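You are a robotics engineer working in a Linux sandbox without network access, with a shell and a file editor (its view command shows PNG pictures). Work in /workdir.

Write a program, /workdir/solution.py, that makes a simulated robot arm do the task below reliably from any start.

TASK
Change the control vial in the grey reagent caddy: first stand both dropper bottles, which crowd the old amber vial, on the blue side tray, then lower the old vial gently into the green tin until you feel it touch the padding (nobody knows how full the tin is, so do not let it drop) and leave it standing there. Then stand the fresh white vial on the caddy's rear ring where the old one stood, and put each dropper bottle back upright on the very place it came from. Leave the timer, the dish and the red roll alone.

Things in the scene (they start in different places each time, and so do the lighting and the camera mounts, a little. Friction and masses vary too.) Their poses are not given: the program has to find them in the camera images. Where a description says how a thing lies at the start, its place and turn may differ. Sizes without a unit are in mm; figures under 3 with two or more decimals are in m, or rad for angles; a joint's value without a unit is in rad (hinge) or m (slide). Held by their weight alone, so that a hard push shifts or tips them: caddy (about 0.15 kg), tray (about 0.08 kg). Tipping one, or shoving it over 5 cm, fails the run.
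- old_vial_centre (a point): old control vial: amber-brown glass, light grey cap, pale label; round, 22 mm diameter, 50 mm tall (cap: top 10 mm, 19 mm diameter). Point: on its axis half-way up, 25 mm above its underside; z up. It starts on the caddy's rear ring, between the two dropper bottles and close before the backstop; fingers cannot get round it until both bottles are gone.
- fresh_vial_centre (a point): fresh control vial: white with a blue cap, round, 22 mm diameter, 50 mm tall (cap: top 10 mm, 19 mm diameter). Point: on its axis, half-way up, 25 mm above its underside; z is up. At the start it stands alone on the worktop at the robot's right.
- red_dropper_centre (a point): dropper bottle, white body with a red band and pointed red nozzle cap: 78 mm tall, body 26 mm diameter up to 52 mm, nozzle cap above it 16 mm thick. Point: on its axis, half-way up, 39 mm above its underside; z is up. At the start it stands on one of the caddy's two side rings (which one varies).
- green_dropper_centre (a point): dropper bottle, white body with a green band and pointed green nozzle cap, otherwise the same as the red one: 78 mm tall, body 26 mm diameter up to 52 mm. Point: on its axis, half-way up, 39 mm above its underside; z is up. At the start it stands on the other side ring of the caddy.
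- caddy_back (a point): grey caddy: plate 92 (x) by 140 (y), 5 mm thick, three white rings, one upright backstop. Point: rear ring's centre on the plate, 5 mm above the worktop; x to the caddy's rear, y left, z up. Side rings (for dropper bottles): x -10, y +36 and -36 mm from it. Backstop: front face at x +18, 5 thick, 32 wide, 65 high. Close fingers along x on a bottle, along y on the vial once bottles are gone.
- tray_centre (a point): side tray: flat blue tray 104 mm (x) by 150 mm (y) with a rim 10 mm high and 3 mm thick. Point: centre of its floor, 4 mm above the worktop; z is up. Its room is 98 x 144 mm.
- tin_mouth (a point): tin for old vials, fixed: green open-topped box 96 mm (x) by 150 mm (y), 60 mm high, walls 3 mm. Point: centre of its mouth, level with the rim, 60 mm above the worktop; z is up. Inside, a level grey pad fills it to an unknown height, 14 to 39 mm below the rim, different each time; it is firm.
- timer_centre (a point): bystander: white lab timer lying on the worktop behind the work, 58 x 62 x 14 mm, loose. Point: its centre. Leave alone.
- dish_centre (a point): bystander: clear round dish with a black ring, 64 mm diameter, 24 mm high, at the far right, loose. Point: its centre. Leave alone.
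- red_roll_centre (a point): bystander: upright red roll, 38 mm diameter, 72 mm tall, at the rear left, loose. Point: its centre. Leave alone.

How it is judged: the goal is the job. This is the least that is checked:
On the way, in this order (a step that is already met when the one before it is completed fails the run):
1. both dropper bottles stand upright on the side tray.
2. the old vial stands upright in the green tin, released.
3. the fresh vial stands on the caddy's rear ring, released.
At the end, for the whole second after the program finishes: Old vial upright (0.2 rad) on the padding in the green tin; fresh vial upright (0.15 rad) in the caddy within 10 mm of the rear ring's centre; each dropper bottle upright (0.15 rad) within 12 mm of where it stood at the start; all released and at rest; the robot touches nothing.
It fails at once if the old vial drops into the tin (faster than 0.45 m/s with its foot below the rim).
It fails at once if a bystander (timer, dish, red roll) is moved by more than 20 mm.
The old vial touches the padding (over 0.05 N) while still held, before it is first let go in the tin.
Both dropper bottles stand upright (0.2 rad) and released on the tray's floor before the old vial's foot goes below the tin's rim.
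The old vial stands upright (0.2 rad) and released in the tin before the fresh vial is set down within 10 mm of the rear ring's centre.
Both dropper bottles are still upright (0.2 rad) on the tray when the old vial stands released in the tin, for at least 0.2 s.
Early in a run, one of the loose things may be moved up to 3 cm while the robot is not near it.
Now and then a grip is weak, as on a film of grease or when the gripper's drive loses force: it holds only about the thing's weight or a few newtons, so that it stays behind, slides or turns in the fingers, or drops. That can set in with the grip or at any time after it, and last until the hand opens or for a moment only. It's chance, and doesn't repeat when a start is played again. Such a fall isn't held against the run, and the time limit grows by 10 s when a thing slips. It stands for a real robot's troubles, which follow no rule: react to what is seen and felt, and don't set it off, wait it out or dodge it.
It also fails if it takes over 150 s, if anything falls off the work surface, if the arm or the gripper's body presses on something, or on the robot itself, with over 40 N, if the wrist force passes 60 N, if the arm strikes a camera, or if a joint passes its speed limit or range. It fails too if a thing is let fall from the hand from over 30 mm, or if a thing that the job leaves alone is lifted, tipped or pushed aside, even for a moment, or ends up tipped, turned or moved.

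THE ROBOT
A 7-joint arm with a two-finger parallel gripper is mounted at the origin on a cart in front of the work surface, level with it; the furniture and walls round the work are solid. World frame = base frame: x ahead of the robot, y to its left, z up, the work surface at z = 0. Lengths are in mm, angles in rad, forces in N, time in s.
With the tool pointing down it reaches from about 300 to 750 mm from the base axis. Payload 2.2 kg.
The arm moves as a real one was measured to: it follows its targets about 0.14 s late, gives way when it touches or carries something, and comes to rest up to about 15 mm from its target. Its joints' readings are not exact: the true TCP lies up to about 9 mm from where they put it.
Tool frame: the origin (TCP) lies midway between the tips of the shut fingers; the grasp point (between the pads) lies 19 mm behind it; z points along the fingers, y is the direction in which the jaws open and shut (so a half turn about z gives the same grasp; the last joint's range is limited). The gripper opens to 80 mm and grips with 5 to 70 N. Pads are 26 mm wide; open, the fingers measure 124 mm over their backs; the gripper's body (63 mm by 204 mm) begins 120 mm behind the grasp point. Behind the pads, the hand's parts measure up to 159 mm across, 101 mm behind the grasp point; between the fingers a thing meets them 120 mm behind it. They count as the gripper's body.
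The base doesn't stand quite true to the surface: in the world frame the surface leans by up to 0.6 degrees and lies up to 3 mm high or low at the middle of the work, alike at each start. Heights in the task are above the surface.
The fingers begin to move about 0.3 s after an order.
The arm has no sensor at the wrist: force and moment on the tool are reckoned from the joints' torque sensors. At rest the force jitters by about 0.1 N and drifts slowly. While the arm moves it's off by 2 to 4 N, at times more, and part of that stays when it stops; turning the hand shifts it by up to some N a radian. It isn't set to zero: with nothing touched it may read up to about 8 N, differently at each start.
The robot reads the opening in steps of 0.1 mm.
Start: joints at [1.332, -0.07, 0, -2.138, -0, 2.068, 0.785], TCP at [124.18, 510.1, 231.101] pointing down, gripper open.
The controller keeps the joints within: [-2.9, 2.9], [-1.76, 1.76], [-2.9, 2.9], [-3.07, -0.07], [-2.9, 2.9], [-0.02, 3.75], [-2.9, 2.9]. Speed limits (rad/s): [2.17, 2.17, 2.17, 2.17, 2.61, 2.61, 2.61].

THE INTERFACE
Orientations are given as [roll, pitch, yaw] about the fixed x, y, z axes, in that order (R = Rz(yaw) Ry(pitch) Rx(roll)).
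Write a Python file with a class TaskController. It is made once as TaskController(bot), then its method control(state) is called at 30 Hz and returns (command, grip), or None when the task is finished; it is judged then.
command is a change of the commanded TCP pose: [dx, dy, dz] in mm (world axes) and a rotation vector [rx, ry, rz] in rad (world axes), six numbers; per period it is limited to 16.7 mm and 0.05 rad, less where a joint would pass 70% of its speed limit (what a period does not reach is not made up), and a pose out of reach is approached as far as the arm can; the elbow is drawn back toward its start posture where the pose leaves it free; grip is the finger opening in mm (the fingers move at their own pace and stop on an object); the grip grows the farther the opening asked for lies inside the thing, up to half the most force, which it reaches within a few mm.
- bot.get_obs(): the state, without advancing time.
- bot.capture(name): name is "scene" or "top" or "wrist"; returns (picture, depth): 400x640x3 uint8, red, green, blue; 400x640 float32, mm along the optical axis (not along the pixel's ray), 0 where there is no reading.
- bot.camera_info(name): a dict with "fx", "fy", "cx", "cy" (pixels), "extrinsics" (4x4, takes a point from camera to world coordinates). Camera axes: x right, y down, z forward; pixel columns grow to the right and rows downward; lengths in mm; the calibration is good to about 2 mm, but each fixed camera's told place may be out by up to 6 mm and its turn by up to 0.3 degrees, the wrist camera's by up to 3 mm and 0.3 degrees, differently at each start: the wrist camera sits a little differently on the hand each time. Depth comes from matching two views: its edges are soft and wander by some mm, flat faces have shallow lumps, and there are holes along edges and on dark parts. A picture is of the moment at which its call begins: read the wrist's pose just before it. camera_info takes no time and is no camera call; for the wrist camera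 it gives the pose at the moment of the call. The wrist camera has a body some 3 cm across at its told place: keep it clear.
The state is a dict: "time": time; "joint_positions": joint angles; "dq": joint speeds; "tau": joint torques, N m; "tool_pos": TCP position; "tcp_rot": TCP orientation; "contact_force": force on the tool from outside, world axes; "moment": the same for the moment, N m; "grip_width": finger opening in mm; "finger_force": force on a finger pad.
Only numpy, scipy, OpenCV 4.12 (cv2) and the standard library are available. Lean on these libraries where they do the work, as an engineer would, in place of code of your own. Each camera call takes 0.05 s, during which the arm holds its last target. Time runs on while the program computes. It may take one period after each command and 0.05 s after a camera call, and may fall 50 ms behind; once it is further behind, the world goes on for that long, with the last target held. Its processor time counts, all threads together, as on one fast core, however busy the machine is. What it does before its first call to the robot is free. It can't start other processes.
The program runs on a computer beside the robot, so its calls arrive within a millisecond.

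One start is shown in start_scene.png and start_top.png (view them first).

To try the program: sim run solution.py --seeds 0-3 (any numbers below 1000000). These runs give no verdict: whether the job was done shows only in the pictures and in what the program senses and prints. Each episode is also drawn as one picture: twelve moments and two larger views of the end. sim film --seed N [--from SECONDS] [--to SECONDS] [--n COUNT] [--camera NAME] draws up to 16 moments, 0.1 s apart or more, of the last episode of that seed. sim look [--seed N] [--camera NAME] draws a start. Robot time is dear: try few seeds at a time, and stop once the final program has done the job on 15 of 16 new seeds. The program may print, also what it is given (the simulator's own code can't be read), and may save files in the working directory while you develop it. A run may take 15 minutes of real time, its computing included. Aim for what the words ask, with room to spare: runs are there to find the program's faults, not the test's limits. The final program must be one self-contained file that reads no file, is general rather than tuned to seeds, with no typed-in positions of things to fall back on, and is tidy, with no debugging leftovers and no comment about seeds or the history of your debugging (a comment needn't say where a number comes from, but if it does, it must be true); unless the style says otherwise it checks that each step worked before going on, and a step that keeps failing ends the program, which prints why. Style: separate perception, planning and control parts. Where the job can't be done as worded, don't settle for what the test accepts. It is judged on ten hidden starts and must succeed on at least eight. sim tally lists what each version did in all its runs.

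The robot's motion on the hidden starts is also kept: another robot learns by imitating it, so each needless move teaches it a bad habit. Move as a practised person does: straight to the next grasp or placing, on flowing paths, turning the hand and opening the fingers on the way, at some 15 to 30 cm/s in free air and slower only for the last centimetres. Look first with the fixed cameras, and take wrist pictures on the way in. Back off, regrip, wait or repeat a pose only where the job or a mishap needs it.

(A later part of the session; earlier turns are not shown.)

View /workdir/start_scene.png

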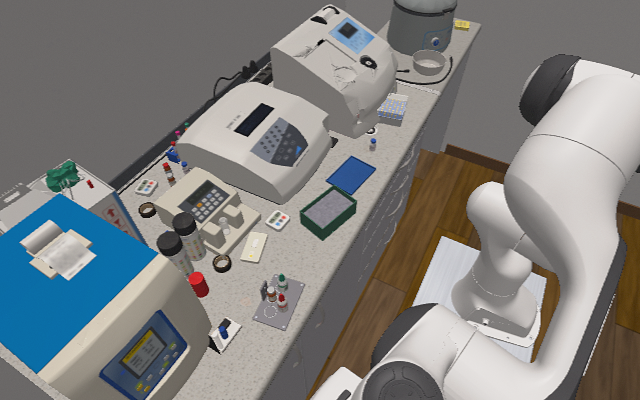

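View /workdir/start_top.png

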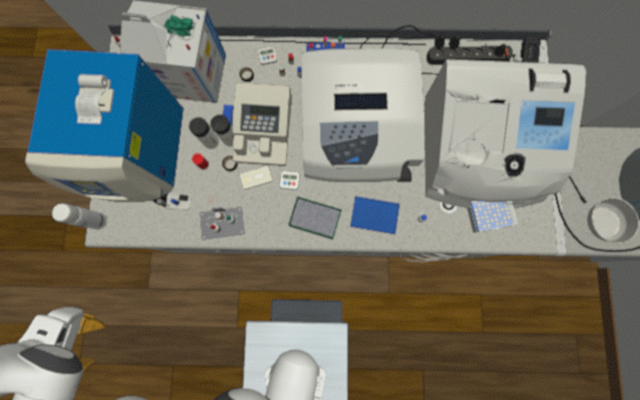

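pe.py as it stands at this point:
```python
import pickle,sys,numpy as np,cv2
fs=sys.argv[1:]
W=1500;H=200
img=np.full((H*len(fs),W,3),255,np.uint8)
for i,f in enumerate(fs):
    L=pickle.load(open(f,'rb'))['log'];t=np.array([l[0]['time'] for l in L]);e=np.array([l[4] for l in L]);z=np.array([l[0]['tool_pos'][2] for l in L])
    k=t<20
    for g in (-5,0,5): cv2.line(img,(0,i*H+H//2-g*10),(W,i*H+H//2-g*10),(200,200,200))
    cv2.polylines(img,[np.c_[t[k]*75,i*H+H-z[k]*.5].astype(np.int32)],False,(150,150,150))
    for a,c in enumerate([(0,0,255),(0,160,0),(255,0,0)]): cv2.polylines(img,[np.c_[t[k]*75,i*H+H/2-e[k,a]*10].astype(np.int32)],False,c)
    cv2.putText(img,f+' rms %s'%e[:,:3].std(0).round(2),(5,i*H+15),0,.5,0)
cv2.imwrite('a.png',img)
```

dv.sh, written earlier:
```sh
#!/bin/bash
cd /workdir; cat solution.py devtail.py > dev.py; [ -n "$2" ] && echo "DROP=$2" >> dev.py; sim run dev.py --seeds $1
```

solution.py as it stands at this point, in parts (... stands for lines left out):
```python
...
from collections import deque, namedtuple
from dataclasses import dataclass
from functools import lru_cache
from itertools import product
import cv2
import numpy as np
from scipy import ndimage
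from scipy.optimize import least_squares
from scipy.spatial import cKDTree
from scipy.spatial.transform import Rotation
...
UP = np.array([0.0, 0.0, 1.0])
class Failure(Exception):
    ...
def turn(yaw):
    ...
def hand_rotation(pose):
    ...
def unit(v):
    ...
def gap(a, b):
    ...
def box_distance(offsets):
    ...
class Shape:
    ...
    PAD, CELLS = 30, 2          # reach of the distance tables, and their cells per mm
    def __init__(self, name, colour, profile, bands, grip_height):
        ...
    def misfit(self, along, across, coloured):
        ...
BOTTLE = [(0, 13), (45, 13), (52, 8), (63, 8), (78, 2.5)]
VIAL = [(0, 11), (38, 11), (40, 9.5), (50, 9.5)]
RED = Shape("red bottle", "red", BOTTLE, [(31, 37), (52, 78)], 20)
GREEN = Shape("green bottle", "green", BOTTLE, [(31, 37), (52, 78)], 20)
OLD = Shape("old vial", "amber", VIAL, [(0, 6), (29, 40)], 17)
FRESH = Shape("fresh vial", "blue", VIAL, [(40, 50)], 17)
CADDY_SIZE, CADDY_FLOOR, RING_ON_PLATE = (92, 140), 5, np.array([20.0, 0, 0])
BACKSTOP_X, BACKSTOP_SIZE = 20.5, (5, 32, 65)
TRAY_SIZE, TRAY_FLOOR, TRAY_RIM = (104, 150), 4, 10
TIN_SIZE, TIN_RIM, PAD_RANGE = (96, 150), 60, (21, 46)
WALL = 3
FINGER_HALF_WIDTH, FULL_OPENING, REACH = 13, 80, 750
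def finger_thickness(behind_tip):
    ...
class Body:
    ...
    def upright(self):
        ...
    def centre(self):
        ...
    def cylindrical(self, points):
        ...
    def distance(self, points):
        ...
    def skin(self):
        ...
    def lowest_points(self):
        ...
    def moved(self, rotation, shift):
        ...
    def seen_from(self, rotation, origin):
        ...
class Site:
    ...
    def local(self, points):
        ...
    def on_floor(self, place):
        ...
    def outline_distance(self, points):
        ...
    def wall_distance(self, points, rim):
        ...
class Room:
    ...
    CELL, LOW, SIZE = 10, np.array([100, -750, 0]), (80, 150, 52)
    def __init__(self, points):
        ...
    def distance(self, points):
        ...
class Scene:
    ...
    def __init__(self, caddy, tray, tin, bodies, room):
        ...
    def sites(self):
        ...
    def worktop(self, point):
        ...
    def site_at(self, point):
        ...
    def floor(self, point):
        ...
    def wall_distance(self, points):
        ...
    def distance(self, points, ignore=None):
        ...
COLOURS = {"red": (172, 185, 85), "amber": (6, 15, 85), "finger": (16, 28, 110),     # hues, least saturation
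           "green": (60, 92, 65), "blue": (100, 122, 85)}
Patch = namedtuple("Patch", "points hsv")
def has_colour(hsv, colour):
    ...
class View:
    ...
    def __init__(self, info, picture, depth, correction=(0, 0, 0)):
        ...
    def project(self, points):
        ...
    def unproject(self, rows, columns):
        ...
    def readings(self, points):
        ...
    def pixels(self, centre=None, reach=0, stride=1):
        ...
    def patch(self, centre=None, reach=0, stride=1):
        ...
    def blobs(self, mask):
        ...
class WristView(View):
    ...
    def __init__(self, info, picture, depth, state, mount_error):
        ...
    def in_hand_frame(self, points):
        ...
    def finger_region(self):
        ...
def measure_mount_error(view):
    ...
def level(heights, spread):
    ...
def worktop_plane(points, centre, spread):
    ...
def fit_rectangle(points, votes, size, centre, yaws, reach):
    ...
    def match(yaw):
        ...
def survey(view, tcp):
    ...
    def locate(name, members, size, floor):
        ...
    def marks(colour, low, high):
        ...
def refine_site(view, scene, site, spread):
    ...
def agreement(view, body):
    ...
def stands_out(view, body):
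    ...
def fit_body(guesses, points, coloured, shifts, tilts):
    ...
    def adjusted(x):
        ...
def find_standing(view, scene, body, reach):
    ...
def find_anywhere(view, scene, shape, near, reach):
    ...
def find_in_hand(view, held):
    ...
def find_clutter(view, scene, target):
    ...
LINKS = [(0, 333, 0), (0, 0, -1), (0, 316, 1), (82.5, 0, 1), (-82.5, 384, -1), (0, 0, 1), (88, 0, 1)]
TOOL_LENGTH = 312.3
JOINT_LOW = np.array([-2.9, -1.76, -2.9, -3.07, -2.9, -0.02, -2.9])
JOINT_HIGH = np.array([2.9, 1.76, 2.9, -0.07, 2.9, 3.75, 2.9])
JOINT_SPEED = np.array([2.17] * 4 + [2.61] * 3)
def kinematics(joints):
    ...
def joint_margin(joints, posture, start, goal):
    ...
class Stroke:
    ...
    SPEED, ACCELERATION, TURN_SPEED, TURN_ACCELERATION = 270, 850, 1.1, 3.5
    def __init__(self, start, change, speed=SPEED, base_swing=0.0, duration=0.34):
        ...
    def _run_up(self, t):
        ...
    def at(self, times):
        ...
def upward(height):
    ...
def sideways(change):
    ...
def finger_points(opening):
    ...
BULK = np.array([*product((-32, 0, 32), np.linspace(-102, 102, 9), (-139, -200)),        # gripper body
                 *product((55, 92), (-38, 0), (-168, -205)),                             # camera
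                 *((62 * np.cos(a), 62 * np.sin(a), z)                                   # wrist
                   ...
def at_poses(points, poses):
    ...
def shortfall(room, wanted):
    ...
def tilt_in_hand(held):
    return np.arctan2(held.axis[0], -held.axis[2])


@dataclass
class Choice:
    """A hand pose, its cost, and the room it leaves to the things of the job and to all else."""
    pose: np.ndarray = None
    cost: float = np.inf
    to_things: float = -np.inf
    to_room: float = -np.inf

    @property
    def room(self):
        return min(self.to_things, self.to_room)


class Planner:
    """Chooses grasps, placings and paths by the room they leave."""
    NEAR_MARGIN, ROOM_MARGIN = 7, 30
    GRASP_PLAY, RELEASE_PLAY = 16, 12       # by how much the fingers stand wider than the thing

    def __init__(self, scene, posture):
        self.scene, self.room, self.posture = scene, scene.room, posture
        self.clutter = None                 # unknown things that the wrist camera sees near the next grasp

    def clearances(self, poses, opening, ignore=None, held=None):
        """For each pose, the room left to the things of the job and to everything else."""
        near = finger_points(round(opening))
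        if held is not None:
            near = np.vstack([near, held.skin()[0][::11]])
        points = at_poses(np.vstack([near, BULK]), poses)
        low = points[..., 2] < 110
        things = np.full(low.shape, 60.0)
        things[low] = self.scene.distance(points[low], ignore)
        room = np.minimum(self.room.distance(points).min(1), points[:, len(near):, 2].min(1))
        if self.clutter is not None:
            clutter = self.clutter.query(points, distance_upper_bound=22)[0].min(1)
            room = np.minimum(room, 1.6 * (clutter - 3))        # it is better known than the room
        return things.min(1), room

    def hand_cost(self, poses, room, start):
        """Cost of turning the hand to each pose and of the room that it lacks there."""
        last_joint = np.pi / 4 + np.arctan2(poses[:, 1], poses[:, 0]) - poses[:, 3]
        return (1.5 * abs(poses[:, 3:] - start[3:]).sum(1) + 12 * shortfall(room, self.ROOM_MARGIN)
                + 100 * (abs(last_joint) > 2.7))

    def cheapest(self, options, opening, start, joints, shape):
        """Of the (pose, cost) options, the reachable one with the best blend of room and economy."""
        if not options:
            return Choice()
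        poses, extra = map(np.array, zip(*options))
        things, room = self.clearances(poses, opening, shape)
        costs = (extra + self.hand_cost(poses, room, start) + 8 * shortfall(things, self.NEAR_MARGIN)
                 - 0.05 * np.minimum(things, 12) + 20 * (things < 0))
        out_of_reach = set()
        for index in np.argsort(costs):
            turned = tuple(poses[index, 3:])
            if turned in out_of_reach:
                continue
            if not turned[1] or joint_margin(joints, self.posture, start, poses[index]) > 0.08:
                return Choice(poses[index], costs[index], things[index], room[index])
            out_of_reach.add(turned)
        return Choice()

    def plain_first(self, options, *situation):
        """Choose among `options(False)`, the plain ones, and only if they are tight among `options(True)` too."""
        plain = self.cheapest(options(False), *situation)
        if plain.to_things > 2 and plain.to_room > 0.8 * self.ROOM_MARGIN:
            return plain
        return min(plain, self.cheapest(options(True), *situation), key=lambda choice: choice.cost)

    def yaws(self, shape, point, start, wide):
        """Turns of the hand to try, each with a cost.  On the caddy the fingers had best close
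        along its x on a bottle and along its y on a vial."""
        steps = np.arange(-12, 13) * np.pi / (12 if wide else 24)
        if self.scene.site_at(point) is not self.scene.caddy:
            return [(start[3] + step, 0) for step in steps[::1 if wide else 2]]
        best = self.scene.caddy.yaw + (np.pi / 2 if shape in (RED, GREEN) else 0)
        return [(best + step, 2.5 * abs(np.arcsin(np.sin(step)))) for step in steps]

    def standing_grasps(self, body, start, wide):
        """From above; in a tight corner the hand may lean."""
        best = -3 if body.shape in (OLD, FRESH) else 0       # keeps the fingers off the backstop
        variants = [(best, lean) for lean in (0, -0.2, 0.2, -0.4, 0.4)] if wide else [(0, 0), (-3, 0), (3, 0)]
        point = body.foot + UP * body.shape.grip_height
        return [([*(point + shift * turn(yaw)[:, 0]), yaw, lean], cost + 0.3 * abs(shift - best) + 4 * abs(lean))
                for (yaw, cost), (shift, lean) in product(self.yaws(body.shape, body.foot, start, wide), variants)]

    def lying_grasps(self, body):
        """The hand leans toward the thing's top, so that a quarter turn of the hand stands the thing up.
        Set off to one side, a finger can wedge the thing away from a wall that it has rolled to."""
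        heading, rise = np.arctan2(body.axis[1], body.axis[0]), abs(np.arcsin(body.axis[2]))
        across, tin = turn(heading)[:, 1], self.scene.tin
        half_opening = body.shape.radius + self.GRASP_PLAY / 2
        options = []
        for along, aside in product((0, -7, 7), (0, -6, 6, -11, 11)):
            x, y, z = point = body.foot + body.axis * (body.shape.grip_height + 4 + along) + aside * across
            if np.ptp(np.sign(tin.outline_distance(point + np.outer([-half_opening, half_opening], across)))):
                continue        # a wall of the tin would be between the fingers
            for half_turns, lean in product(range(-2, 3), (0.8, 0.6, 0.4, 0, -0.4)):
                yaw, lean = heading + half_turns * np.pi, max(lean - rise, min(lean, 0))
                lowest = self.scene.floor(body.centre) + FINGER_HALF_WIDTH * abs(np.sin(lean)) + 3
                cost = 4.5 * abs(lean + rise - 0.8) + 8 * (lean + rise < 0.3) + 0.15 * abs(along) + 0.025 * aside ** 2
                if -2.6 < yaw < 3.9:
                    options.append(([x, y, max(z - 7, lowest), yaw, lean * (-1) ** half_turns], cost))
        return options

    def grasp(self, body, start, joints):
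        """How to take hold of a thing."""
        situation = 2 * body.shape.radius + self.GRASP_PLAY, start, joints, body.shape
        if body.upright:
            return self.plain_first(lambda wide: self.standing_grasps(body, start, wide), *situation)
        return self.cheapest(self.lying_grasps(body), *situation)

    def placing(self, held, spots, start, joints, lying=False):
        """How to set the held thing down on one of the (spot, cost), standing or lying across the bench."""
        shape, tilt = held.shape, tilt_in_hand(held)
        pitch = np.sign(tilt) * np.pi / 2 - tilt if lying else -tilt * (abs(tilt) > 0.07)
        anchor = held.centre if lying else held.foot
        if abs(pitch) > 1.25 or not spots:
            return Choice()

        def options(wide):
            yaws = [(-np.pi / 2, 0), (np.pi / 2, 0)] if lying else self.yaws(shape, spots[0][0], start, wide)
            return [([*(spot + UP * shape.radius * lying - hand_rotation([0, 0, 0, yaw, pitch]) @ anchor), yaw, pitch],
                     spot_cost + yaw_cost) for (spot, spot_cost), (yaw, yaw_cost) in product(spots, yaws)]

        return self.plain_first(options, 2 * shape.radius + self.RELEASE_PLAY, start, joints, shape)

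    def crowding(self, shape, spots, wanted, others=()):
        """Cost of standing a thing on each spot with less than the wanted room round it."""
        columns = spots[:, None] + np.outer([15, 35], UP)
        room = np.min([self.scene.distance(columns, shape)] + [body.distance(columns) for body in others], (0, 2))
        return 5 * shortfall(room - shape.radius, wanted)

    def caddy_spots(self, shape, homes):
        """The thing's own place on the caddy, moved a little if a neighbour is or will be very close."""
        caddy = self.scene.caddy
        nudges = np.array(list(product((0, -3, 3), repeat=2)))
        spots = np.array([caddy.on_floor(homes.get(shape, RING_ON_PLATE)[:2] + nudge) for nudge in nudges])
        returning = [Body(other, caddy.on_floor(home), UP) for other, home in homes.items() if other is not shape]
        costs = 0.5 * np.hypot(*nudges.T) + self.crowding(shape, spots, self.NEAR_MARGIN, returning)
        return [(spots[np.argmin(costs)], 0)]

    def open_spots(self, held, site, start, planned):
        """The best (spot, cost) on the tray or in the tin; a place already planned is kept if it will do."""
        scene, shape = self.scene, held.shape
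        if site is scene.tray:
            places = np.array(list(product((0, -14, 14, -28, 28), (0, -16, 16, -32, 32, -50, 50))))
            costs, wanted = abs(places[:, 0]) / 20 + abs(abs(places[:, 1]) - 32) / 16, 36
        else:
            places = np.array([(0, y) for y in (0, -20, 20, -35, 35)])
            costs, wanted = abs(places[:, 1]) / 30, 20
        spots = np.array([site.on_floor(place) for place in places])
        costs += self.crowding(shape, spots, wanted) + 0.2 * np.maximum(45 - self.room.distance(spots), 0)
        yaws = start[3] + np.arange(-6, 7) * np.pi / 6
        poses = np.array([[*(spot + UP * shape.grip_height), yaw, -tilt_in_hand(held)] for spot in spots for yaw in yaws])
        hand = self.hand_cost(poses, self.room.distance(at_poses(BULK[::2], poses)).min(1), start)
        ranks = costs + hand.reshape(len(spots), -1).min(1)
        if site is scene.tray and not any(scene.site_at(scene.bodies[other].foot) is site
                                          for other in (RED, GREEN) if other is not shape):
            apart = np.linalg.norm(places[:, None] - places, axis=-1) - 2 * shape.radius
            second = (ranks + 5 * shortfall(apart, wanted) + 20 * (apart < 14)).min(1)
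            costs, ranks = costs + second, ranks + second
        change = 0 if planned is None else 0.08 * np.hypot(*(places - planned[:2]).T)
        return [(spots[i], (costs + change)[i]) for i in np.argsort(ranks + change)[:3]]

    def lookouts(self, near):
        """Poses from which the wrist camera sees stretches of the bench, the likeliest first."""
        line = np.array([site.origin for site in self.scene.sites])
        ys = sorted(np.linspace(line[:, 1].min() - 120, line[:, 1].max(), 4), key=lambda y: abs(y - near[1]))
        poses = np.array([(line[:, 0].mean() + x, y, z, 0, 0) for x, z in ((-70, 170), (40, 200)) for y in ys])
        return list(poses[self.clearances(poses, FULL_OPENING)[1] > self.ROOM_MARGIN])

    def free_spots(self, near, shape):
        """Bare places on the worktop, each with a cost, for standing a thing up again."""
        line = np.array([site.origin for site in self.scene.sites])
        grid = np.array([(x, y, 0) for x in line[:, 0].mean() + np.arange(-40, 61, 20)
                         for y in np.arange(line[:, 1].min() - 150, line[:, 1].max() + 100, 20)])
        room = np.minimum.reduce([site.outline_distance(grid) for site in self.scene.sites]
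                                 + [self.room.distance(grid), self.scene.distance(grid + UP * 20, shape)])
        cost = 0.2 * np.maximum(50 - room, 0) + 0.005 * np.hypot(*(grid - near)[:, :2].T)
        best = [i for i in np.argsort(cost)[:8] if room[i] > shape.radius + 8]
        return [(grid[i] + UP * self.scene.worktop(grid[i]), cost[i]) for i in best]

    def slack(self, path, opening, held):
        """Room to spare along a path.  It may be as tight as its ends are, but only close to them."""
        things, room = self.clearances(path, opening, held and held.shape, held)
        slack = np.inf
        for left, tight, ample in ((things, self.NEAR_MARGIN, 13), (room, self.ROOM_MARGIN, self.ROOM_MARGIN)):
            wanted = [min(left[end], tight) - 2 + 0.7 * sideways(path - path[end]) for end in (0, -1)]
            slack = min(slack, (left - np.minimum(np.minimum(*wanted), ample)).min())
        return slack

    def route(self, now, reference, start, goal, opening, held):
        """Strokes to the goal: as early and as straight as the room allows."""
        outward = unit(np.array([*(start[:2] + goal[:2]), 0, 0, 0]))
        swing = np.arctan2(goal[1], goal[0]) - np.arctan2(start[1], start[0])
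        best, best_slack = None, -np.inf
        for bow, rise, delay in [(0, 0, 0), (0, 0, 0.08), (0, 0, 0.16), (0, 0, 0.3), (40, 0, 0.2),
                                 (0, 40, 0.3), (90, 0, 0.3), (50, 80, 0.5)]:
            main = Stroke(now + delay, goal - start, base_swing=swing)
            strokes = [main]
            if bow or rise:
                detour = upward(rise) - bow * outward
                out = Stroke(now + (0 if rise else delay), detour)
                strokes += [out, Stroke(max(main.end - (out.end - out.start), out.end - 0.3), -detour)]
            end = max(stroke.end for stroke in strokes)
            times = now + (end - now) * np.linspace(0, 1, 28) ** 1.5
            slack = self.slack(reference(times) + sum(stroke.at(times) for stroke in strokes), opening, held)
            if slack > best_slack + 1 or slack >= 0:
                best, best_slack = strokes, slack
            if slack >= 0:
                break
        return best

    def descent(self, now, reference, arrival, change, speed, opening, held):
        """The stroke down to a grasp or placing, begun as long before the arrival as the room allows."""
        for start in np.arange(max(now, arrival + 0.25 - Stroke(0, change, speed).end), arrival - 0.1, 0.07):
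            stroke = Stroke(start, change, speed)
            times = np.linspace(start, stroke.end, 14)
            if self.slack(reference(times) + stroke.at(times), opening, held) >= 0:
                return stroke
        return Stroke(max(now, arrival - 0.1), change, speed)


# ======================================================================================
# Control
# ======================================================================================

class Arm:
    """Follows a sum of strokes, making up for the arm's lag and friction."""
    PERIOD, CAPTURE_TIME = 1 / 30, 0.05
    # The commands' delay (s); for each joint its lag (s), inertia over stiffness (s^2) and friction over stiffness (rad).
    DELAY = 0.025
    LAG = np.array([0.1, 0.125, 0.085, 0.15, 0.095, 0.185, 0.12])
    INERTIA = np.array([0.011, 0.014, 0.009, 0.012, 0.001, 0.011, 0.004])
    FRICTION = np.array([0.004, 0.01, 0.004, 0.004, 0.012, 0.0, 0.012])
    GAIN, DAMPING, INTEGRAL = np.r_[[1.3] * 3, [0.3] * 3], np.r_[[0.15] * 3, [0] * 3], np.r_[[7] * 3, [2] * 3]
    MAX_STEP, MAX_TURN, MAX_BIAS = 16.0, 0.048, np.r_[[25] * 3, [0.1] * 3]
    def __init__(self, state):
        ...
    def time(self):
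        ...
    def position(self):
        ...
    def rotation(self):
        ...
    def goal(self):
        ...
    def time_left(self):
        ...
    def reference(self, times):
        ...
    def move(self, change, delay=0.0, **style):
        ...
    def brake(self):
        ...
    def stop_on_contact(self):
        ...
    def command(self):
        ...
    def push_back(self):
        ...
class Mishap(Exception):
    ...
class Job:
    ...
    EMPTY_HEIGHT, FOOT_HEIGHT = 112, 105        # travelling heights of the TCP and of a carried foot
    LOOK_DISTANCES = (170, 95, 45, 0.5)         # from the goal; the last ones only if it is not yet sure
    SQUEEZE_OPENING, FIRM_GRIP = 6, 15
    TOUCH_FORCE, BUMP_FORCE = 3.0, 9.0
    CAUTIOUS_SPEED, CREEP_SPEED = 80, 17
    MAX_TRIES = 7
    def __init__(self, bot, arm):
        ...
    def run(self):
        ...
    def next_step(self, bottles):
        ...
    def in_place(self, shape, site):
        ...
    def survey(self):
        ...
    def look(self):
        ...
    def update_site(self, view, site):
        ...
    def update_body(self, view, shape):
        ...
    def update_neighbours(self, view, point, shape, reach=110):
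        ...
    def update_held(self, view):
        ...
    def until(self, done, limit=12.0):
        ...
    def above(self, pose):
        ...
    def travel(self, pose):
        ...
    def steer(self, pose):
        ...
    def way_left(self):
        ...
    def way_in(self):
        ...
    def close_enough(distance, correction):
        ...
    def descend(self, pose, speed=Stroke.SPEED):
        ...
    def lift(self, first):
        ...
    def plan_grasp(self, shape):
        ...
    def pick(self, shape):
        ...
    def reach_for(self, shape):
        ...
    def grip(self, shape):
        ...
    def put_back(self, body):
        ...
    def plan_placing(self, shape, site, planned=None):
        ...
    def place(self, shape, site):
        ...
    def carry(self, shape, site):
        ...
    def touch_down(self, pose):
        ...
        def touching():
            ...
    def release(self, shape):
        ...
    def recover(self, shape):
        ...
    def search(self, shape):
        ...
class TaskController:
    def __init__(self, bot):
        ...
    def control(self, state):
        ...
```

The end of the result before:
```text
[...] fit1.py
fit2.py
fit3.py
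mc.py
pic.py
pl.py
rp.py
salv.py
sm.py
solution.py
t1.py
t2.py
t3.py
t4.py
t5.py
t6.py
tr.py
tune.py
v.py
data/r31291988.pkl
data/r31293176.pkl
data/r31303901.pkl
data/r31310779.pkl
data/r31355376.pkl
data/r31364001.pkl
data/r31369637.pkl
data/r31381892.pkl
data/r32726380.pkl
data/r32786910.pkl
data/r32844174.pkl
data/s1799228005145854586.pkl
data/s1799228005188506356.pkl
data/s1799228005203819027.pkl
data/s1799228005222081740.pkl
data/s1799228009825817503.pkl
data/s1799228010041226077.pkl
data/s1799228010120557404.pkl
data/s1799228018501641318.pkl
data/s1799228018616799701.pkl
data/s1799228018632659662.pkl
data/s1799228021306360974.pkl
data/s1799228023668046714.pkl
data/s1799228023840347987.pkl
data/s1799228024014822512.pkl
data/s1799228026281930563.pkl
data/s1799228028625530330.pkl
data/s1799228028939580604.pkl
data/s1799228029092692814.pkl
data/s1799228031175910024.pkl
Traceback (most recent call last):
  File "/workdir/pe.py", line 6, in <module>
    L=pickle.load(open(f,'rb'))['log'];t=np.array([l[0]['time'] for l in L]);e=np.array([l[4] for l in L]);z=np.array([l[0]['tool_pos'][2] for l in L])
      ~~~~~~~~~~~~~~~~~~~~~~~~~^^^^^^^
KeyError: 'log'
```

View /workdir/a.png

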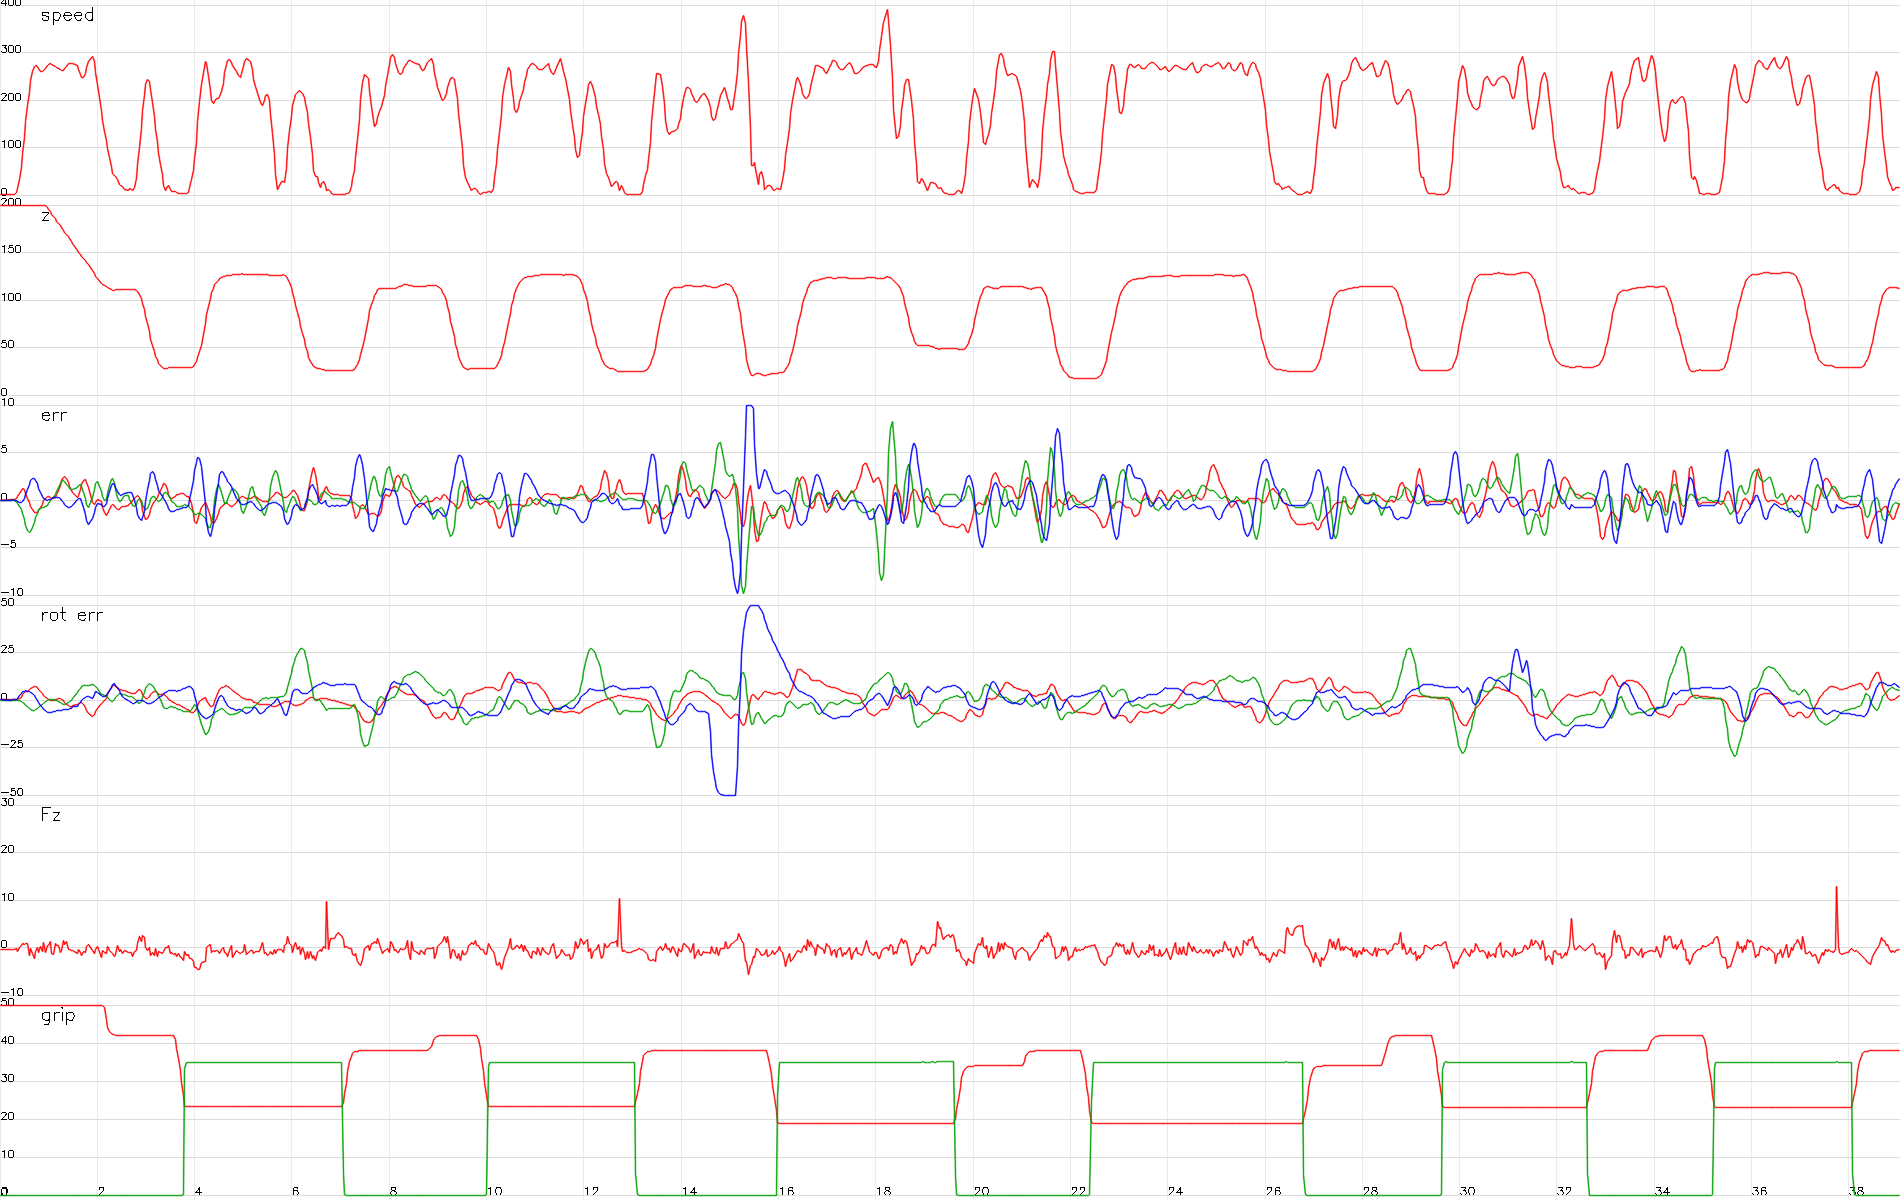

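```bash
cd /workdir && python3 pe.py $(ls data/r*.pkl | tail -11 | sed -n '1p;4p;6p;9,11p'); cat tune.py fit3.py
```

View /workdir/a.png

```text
import numpy as np, itertools, solution as S
def sim(kp,kd,ki,hs,lead,ine,lag,fr,tau):
    st=[S.Stroke(0.2,[400,0,0,0,0]),S.Stroke(3,[-90,0,0,0,0])]
    T=np.arange(0,5.4,1/600);R=sum(s.at(T)[:,0] for s in st);ref=lambda t:R[int(t*600)]
    x=v=a=b=0;c=0;bias=0;pe=0;t=0;el=1/30;E=[];caps=[.8,1.35,1.62,3.2]
    while t<5:
        h=.05 if caps and t>caps[0] else 0
        if h: caps.pop(0)
        ah=t+(1/30+h)/2+lead; r0,r1,r2=ref(max(ah-.05,0)),ref(ah),ref(ah+.05)
        e=ref(t)-x; bias+=ki*e*el
        n=r1+(.14-lead)*(r2-r0)/.1+.012*(r2-2*r1+r0)/.0025+2*np.tanh((r2-r0)/.1/20)+bias+(kp*e+kd*(e-pe)/el)*(hs if h else 1)
        c+=np.clip(n-c,-16,16);pe=e;el=1/30+h
        for _ in range(round(el*600)):
            a+=(c-a)/(tau/2)/600;b+=(a-b)/(tau/2)/600
            v+=(b-x-lag*v-fr*np.tanh(v/8))/ine/600;x+=v/600
        t+=el;E.append(ref(t)-x)
    E=np.array(E);return np.sqrt((E**2).mean()),abs(E).max()
P=[(.011,.11,3,.045),(.014,.1,1,.05),(.008,.13,7,.04),(.012,.12,5,.06)]
out=[]
for g in itertools.product((.5,1,1.5),(.05,.1,.15),(3,5,7),(.5,1),(0,.02,.04)):
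    r=np.array([sim(*g,*p) for p in P]);out.append((r[:,0].mean().round(2),r[:,1].max().round(1),g))
for o in sorted(out)[:14]: print(o)
print([o for o in out if o[2]==(1.5,.1,7,1,0)])
import pickle,numpy as np
from scipy.optimize import least_squares
from scipy import signal
np.set_printoptions(precision=3,suppress=True)
for f in ('data/r31291988.pkl','data/r31381892.pkl'):
  L=pickle.load(open(f,'rb'))['log']
  t=np.array([l[0]['time'] for l in L]);x=np.array([l[0]['tool_pos'] for l in L]);c=np.array([l[2] for l in L])
  for ax in (1,2,0):
    tt=np.arange(t[0],t[-1],1/300)
    cc=c[np.searchsorted(t,tt+1e-5)-1,ax]; v=np.gradient(np.interp(tt,t,x[:,ax]),tt)
    def res(p):
        tau,lag,ine,fr=p
        u=signal.lfilter(*signal.bilinear([1],[tau/2,1],300),signal.lfilter(*signal.bilinear([1],[tau/2,1],300),cc-cc[0]))-fr*np.tanh(v/15)
        y=signal.lfilter(*signal.bilinear([1],[ine,lag,1],300),u)+cc[0]
        e=np.interp(t,tt,y)-x[:,ax]; return e-signal.filtfilt(*signal.butter(1,.03),e)
    r=least_squares(res,[.03,.12,.012,3],bounds=([.001,0,0,0],[1,1,1,20]));print(ax,r.x,r.fun.std())
```

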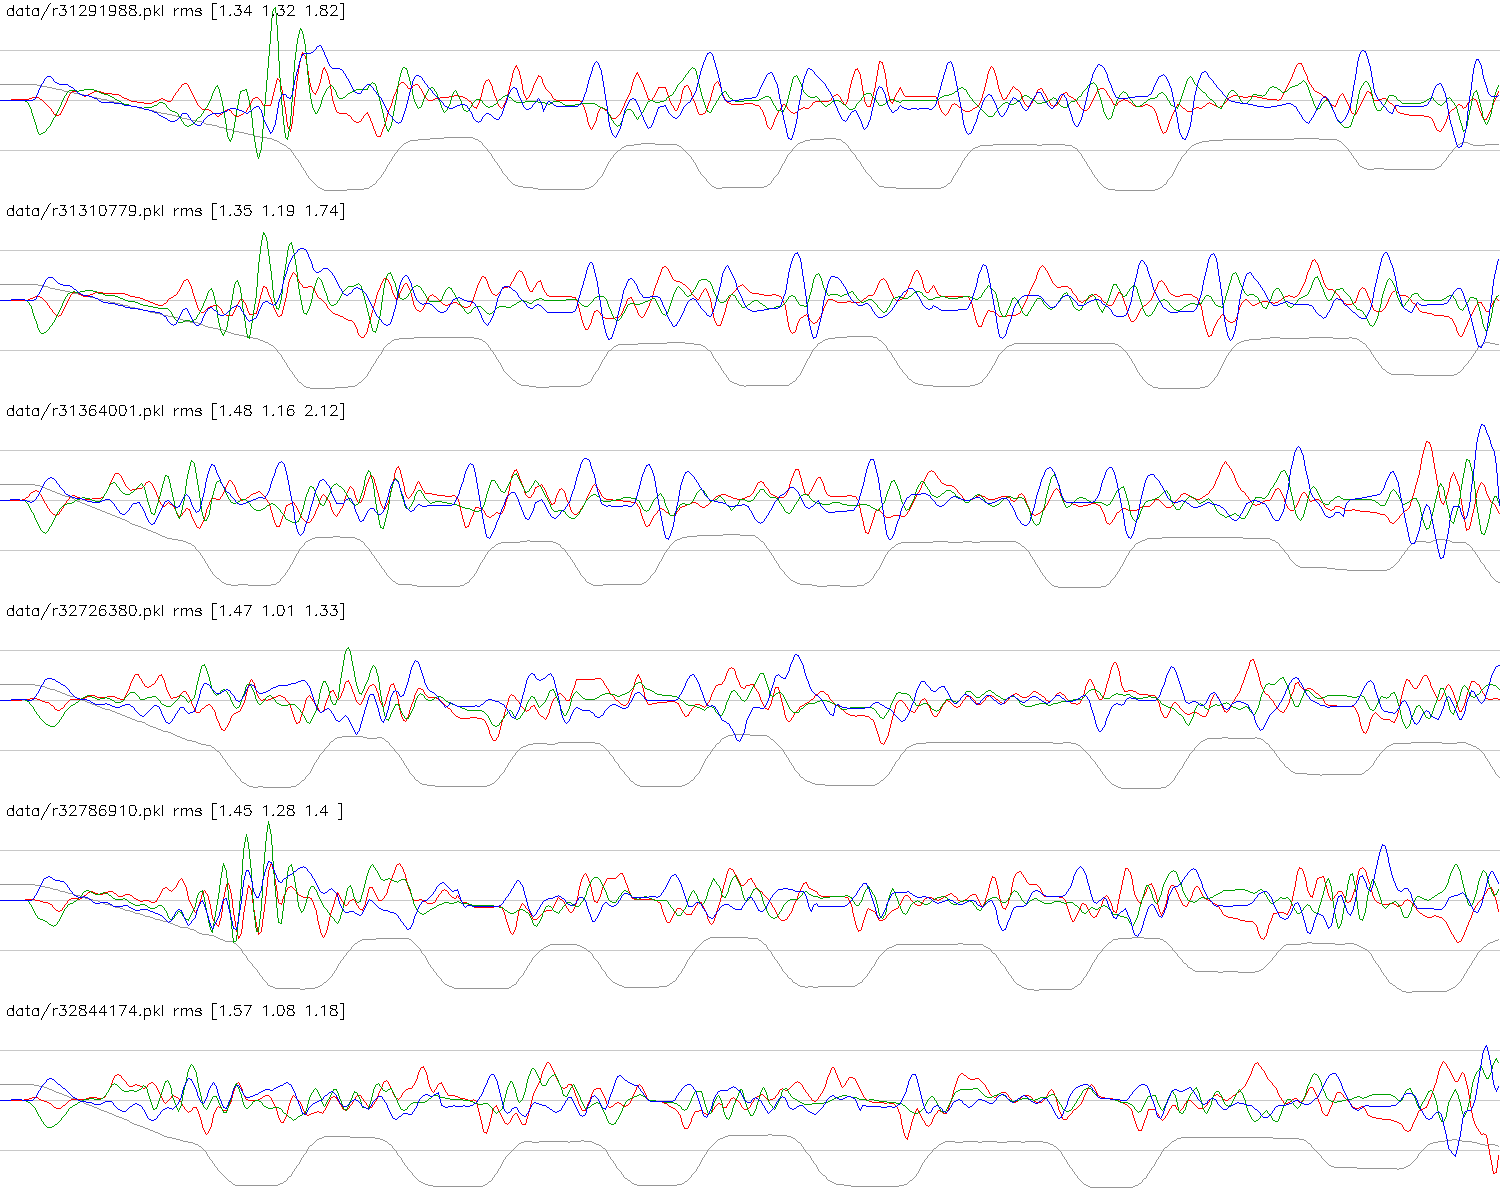

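```bash
cd /workdir && cat > fit4.py <<'E'
import pickle,numpy as np
from scipy.optimize import least_squares
from scipy import signal
np.set_printoptions(precision=3,suppress=True)
for f,t0,t1 in (('data/r32786910.pkl',2.3,4.2),('data/r31291988.pkl',2.6,4.5),('data/r31310779.pkl',2.4,4.3),('data/r32786910.pkl',12,20),('data/r32726380.pkl',2,10),('data/r32844174.pkl',18.5,22)):
  L=pickle.load(open(f,'rb'))['log']
  t=np.array([l[0]['time'] for l in L]);x=np.array([l[0]['tool_pos'] for l in L]);c=np.array([l[2] for l in L])
  k=(t>t0)&(t<t1)
  for ax in (0,1,2):
    tt=np.arange(t[0],t[-1],1/300)
    cc=c[np.searchsorted(t,tt+1e-5)-1,ax]; v=np.gradient(np.interp(tt,t,x[:,ax]),tt)
    def res(p):
        d,lag,ine,fr=p
        u=np.interp(tt-d,tt,cc-cc[0])-fr*np.tanh(v/15)
        y=signal.lfilter(*signal.bilinear([1],[ine,lag,1],300),u)+cc[0]
        e=np.interp(t,tt,y)-x[:,ax]; return (e-signal.filtfilt(*signal.butter(1,.05),e))[k]
    r=least_squares(res,[.03,.12,.012,3],bounds=([.001,0,0,0],[1,1,1,20]),diff_step=.02);print(f,t0,ax,r.x,r.fun.std().round(2))
E
python3 fit4.py
```

```text
data/r32786910.pkl 2.3 0 [0.065 0.165 0.007 0.   ] 0.89
data/r32786910.pkl 2.3 1 [0.056 0.121 0.008 0.   ] 1.0
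data/r32786910.pkl 2.3 2 [0.057 0.128 0.008 0.   ] 0.82
data/r31291988.pkl 2.6 0 [0.065 0.131 0.009 0.   ] 1.11
data/r31291988.pkl 2.6 1 [0.062 0.124 0.009 0.   ] 0.88
data/r31291988.pkl 2.6 2 [0.024 0.121 0.014 2.368] 1.21
data/r31310779.pkl 2.4 0 [0.034 0.155 0.018 0.   ] 0.79
data/r31310779.pkl 2.4 1 [0.066 0.111 0.008 0.   ] 0.55
data/r31310779.pkl 2.4 2 [ 0.001  0.112  0.019 12.605] 0.72
data/r32786910.pkl 12 0 [0.084 0.381 0.001 0.   ] 0.94
data/r32786910.pkl 12 1 [0.033 0.118 0.012 1.057] 0.69
data/r32786910.pkl 12 2 [0.056 0.132 0.011 0.   ] 1.55
data/r32726380.pkl 2 0 [0.055 0.204 0.007 0.   ] 1.03
data/r32726380.pkl 2 1 [0.028 0.137 0.01  0.   ] 1.23
data/r32726380.pkl 2 2 [0.059 0.128 0.012 0.   ] 1.47
data/r32844174.pkl 18.5 0 [0.041 0.173 0.018 0.   ] 1.27
data/r32844174.pkl 18.5 1 [0.021 0.137 0.023 0.   ] 0.98
data/r32844174.pkl 18.5 2 [0.04  0.156 0.014 0.   ] 2.53
```

```bash
cd /workdir && cat > ms.py <<'E'
import numpy as np,itertools
w=np.linspace(.3,60,600);s=1j*w;T=1/30
P=[(.06,.12,.008),(.03,.12,.012),(.06,.128,.012),(.066,.11,.006),(.04,.17,.018),(.02,.137,.023)]
def ev(kp,kd,ki):
    z=np.exp(-s*T);C=kp+kd*(1-z)/T+ki*T/(1-z)
    S=np.array([1/(1+C*np.exp(-s*(d+T/2))/(1+l*s+m*s*s)) for d,l,m in P])
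    return abs(S).max().round(2),w[abs(S).max(0).argmax()].round(),[abs(S[:,np.searchsorted(w,x)]).mean().round(2) for x in (1,3,6,9)]
print(ev(1.3,.15,7),ev(1.5,.1,7))
for g in itertools.product((.5,.7,.9),(.04,.06,.08,.1),(4,5,6)): print(g,ev(*g))
E
python3 ms.py
```

```text
(np.float64(108.93), np.float64(21.0), [np.float64(0.15), np.float64(0.38), np.float64(0.53), np.float64(0.71)]) (np.float64(16.03), np.float64(20.0), [np.float64(0.15), np.float64(0.35), np.float64(0.52), np.float64(0.87)])
(0.5, 0.04, 4) (np.float64(1.67), np.float64(18.0), [np.float64(0.27), np.float64(0.65), np.float64(1.05), np.float64(1.28)])
(0.5, 0.04, 5) (np.float64(1.96), np.float64(8.0), [np.float64(0.22), np.float64(0.58), np.float64(1.14), np.float64(1.43)])
(0.5, 0.04, 6) (np.float64(2.56), np.float64(7.0), [np.float64(0.18), np.float64(0.52), np.float64(1.21), np.float64(1.61)])
(0.5, 0.06, 4) (np.float64(2.0), np.float64(20.0), [np.float64(0.27), np.float64(0.66), np.float64(0.96), np.float64(1.1)])
(0.5, 0.06, 5) (np.float64(1.99), np.float64(20.0), [np.float64(0.22), np.float64(0.6), np.float64(1.05), np.float64(1.21)])
(0.5, 0.06, 6) (np.float64(1.98), np.float64(19.0), [np.float64(0.18), np.float64(0.53), np.float64(1.13), np.float64(1.34)])
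(0.5, 0.08, 4) (np.float64(2.61), np.float64(21.0), [np.float64(0.27), np.float64(0.67), np.float64(0.88), np.float64(0.96)])
(0.5, 0.08, 5) (np.float64(2.58), np.float64(21.0), [np.float64(0.22), np.float64(0.61), np.float64(0.97), np.float64(1.04)])
(0.5, 0.08, 6) (np.float64(2.55), np.float64(21.0), [np.float64(0.18), np.float64(0.54), np.float64(1.05), np.float64(1.14)])
(0.5, 0.1, 4) (np.float64(3.83), np.float64(22.0), [np.float64(0.27), np.float64(0.68), np.float64(0.81), np.float64(0.85)])
(0.5, 0.1, 5) (np.float64(3.76), np.float64(22.0), [np.float64(0.22), np.float64(0.62), np.float64(0.89), np.float64(0.91)])
(0.5, 0.1, 6) (np.float64(3.69), np.float64(21.0), [np.float64(0.18), np.float64(0.55), np.float64(0.97), np.float64(0.99)])
(0.7, 0.04, 4) (np.float64(1.99), np.float64(17.0), [np.float64(0.26), np.float64(0.58), np.float64(0.89), np.float64(1.29)])
(0.7, 0.04, 5) (np.float64(2.02), np.float64(17.0), [np.float64(0.21), np.float64(0.53), np.float64(0.94), np.float64(1.44)])
(0.7, 0.04, 6) (np.float64(2.46), np.float64(8.0), [np.float64(0.18), np.float64(0.48), np.float64(0.97), np.float64(1.63)])
(0.7, 0.06, 4) (np.float64(2.35), np.float64(19.0), [np.float64(0.26), np.float64(0.59), np.float64(0.83), np.float64(1.1)])
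(0.7, 0.06, 5) (np.float64(2.34), np.float64(19.0), [np.float64(0.22), np.float64(0.54), np.float64(0.88), np.float64(1.21)])
(0.7, 0.06, 6) (np.float64(2.35), np.float64(19.0), [np.float64(0.18), np.float64(0.49), np.float64(0.93), np.float64(1.34)])
(0.7, 0.08, 4) (np.float64(3.11), np.float64(20.0), [np.float64(0.26), np.float64(0.59), np.float64(0.78), np.float64(0.96)])
(0.7, 0.08, 5) (np.float64(3.08), np.float64(20.0), [np.float64(0.22), np.float64(0.55), np.float64(0.83), np.float64(1.04)])
(0.7, 0.08, 6) (np.float64(3.06), np.float64(20.0), [np.float64(0.18), np.float64(0.5), np.float64(0.88), np.float64(1.14)])
(0.7, 0.1, 4) (np.float64(4.83), np.float64(21.0), [np.float64(0.27), np.float64(0.6), np.float64(0.72), np.float64(0.85)])
(0.7, 0.1, 5) (np.float64(4.74), np.float64(21.0), [np.float64(0.22), np.float64(0.55), np.float64(0.78), np.float64(0.91)])
(0.7, 0.1, 6) (np.float64(4.66), np.float64(21.0), [np.float64(0.18), np.float64(0.5), np.float64(0.83), np.float64(0.99)])
(0.9, 0.04, 4) (np.float64(2.48), np.float64(17.0), [np.float64(0.25), np.float64(0.52), np.float64(0.76), np.float64(1.27)])
(0.9, 0.04, 5) (np.float64(2.56), np.float64(16.0), [np.float64(0.21), np.float64(0.48), np.float64(0.79), np.float64(1.42)])
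(0.9, 0.04, 6) (np.float64(2.68), np.float64(11.0), [np.float64(0.18), np.float64(0.44), np.float64(0.81), np.float64(1.59)])
(0.9, 0.06, 4) (np.float64(2.9), np.float64(19.0), [np.float64(0.26), np.float64(0.53), np.float64(0.73), np.float64(1.09)])
(0.9, 0.06, 5) (np.float64(2.92), np.float64(18.0), [np.float64(0.21), np.float64(0.49), np.float64(0.76), np.float64(1.19)])
(0.9, 0.06, 6) (np.float64(2.96), np.float64(18.0), [np.float64(0.18), np.float64(0.45), np.float64(0.78), np.float64(1.31)])
(0.9, 0.08, 4) (np.float64(3.95), np.float64(20.0), [np.float64(0.26), np.float64(0.53), np.float64(0.69), np.float64(0.95)])
(0.9, 0.08, 5) (np.float64(3.93), np.float64(20.0), [np.float64(0.21), np.float64(0.5), np.float64(0.72), np.float64(1.02)])
(0.9, 0.08, 6) (np.float64(3.92), np.float64(20.0), [np.float64(0.18), np.float64(0.46), np.float64(0.75), np.float64(1.11)])
(0.9, 0.1, 4) (np.float64(6.8), np.float64(21.0), [np.float64(0.26), np.float64(0.53), np.float64(0.65), np.float64(0.84)])
(0.9, 0.1, 5) (np.float64(6.67), np.float64(21.0), [np.float64(0.21), np.float64(0.5), np.float64(0.69), np.float64(0.9)])
(0.9, 0.1, 6) (np.float64(6.56), np.float64(21.0), [np.float64(0.18), np.float64(0.46), np.float64(0.72), np.float64(0.96)])
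```

```bash
cd /workdir && python3 - <<'E'
exec(open('ed.py').read())
rep("np.r_[[1.3] * 3, [0.3] * 3], np.r_[[0.15] * 3, [0] * 3], np.r_[[7] * 3, [2] * 3]","np.r_[[0.8] * 3, [0.3] * 3], np.r_[[0.06] * 3, [0] * 3], np.r_[[5] * 3, [2] * 3]")
save()
E
./dv.sh 11; ./dv.sh 16-17; python3 sm.py 3;  python3 pe.py $(ls data/r*.pkl | tail -5)
```

View /workdir/a.png

```text
seed 11: ran (36.25 s, 0.25 s of it while the program computed)
  peaks (forces smoothed over 0.04 s; joint_speed as a share of its limit): {'wrist_N': 5.5, 'joint_speed': 0.46}
  printed:
    done after 34.8 s: everything stands in its place
    /workdir/data/r32967579.pkl
seed 11 drawn, picture: /workdir/pics/film_51_11.png
1 run
seed 16: ran (40.79 s, 0.23 s of it while the program computed)
  peaks (forces smoothed over 0.04 s; joint_speed as a share of its limit): {'wrist_N': 7.22, 'joint_speed': 0.5}
  printed:
    done after 39.4 s: everything stands in its place
    /workdir/data/r33032019.pkl
seed 17: ran (40.85 s, 0.27 s of it while the program computed)
  peaks (forces smoothed over 0.04 s; joint_speed as a share of its limit): {'wrist_N': 6.35, 'joint_speed': 0.48}
  printed:
    done after 39.4 s: everything stands in its place
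    /workdir/data/r33027987.pkl
seed 16 drawn, picture: /workdir/pics/film_53_16.png
seed 17 drawn, picture: /workdir/pics/film_53_17.png
2 run
data/r32967579.pkl T 34.8 vmax 310 lat<85 6.7@24.0 ez 7.6 stall 0.43 rooms [7.0, 22.7, 8.3, 26.2, 50.6, 28.1, 22.9, 6.3, 7.4, 10.8, 24.4, 6.7] detours []
    homes {'red': [-11.4, -36.0], 'green': [-13.5, 37.3], 'old': [-42.6, 4.0]} end err {'red': [-0.7, -0.4], 'green': [0.3, -0.6], 'fresh': [-0.2, -2.5]}
data/r33027987.pkl T 39.4 vmax 304 lat<85 5.5@28.5 ez 5.4 stall 0.40 rooms [11.9, 16.0, 14.6, 8.0, 8.4, 25.0, 40.7, 7.2, 8.7, 11.2, 13.4, 13.2] detours []
    homes {'red': [-24.3, -41.1], 'green': [-2.2, 42.7], 'old': [0.4, -0.0]} end err {'red': [0.2, 0.9], 'green': [-0.7, 0.4], 'fresh': [-1.4, -2.8]}
data/r33032019.pkl T 39.4 vmax 345 lat<85 4.9@26.4 ez 6.4 stall 1.30 rooms [6.1, 25.2, 11.2, 29.6, 8.4, 23.4, 29.0, 7.9, 10.3, 10.3, 21.2, 5.9] detours []
    homes {'red': [-11.0, 36.2], 'green': [-38.9, -18.8], 'old': [-0.9, -35.8]} end err {'red': [0.7, -0.2], 'green': [1.8, -0.6], 'fresh': [-1.1, -1.9]}
    WEAK 16.73-19.82 min 20.2 n=86
```

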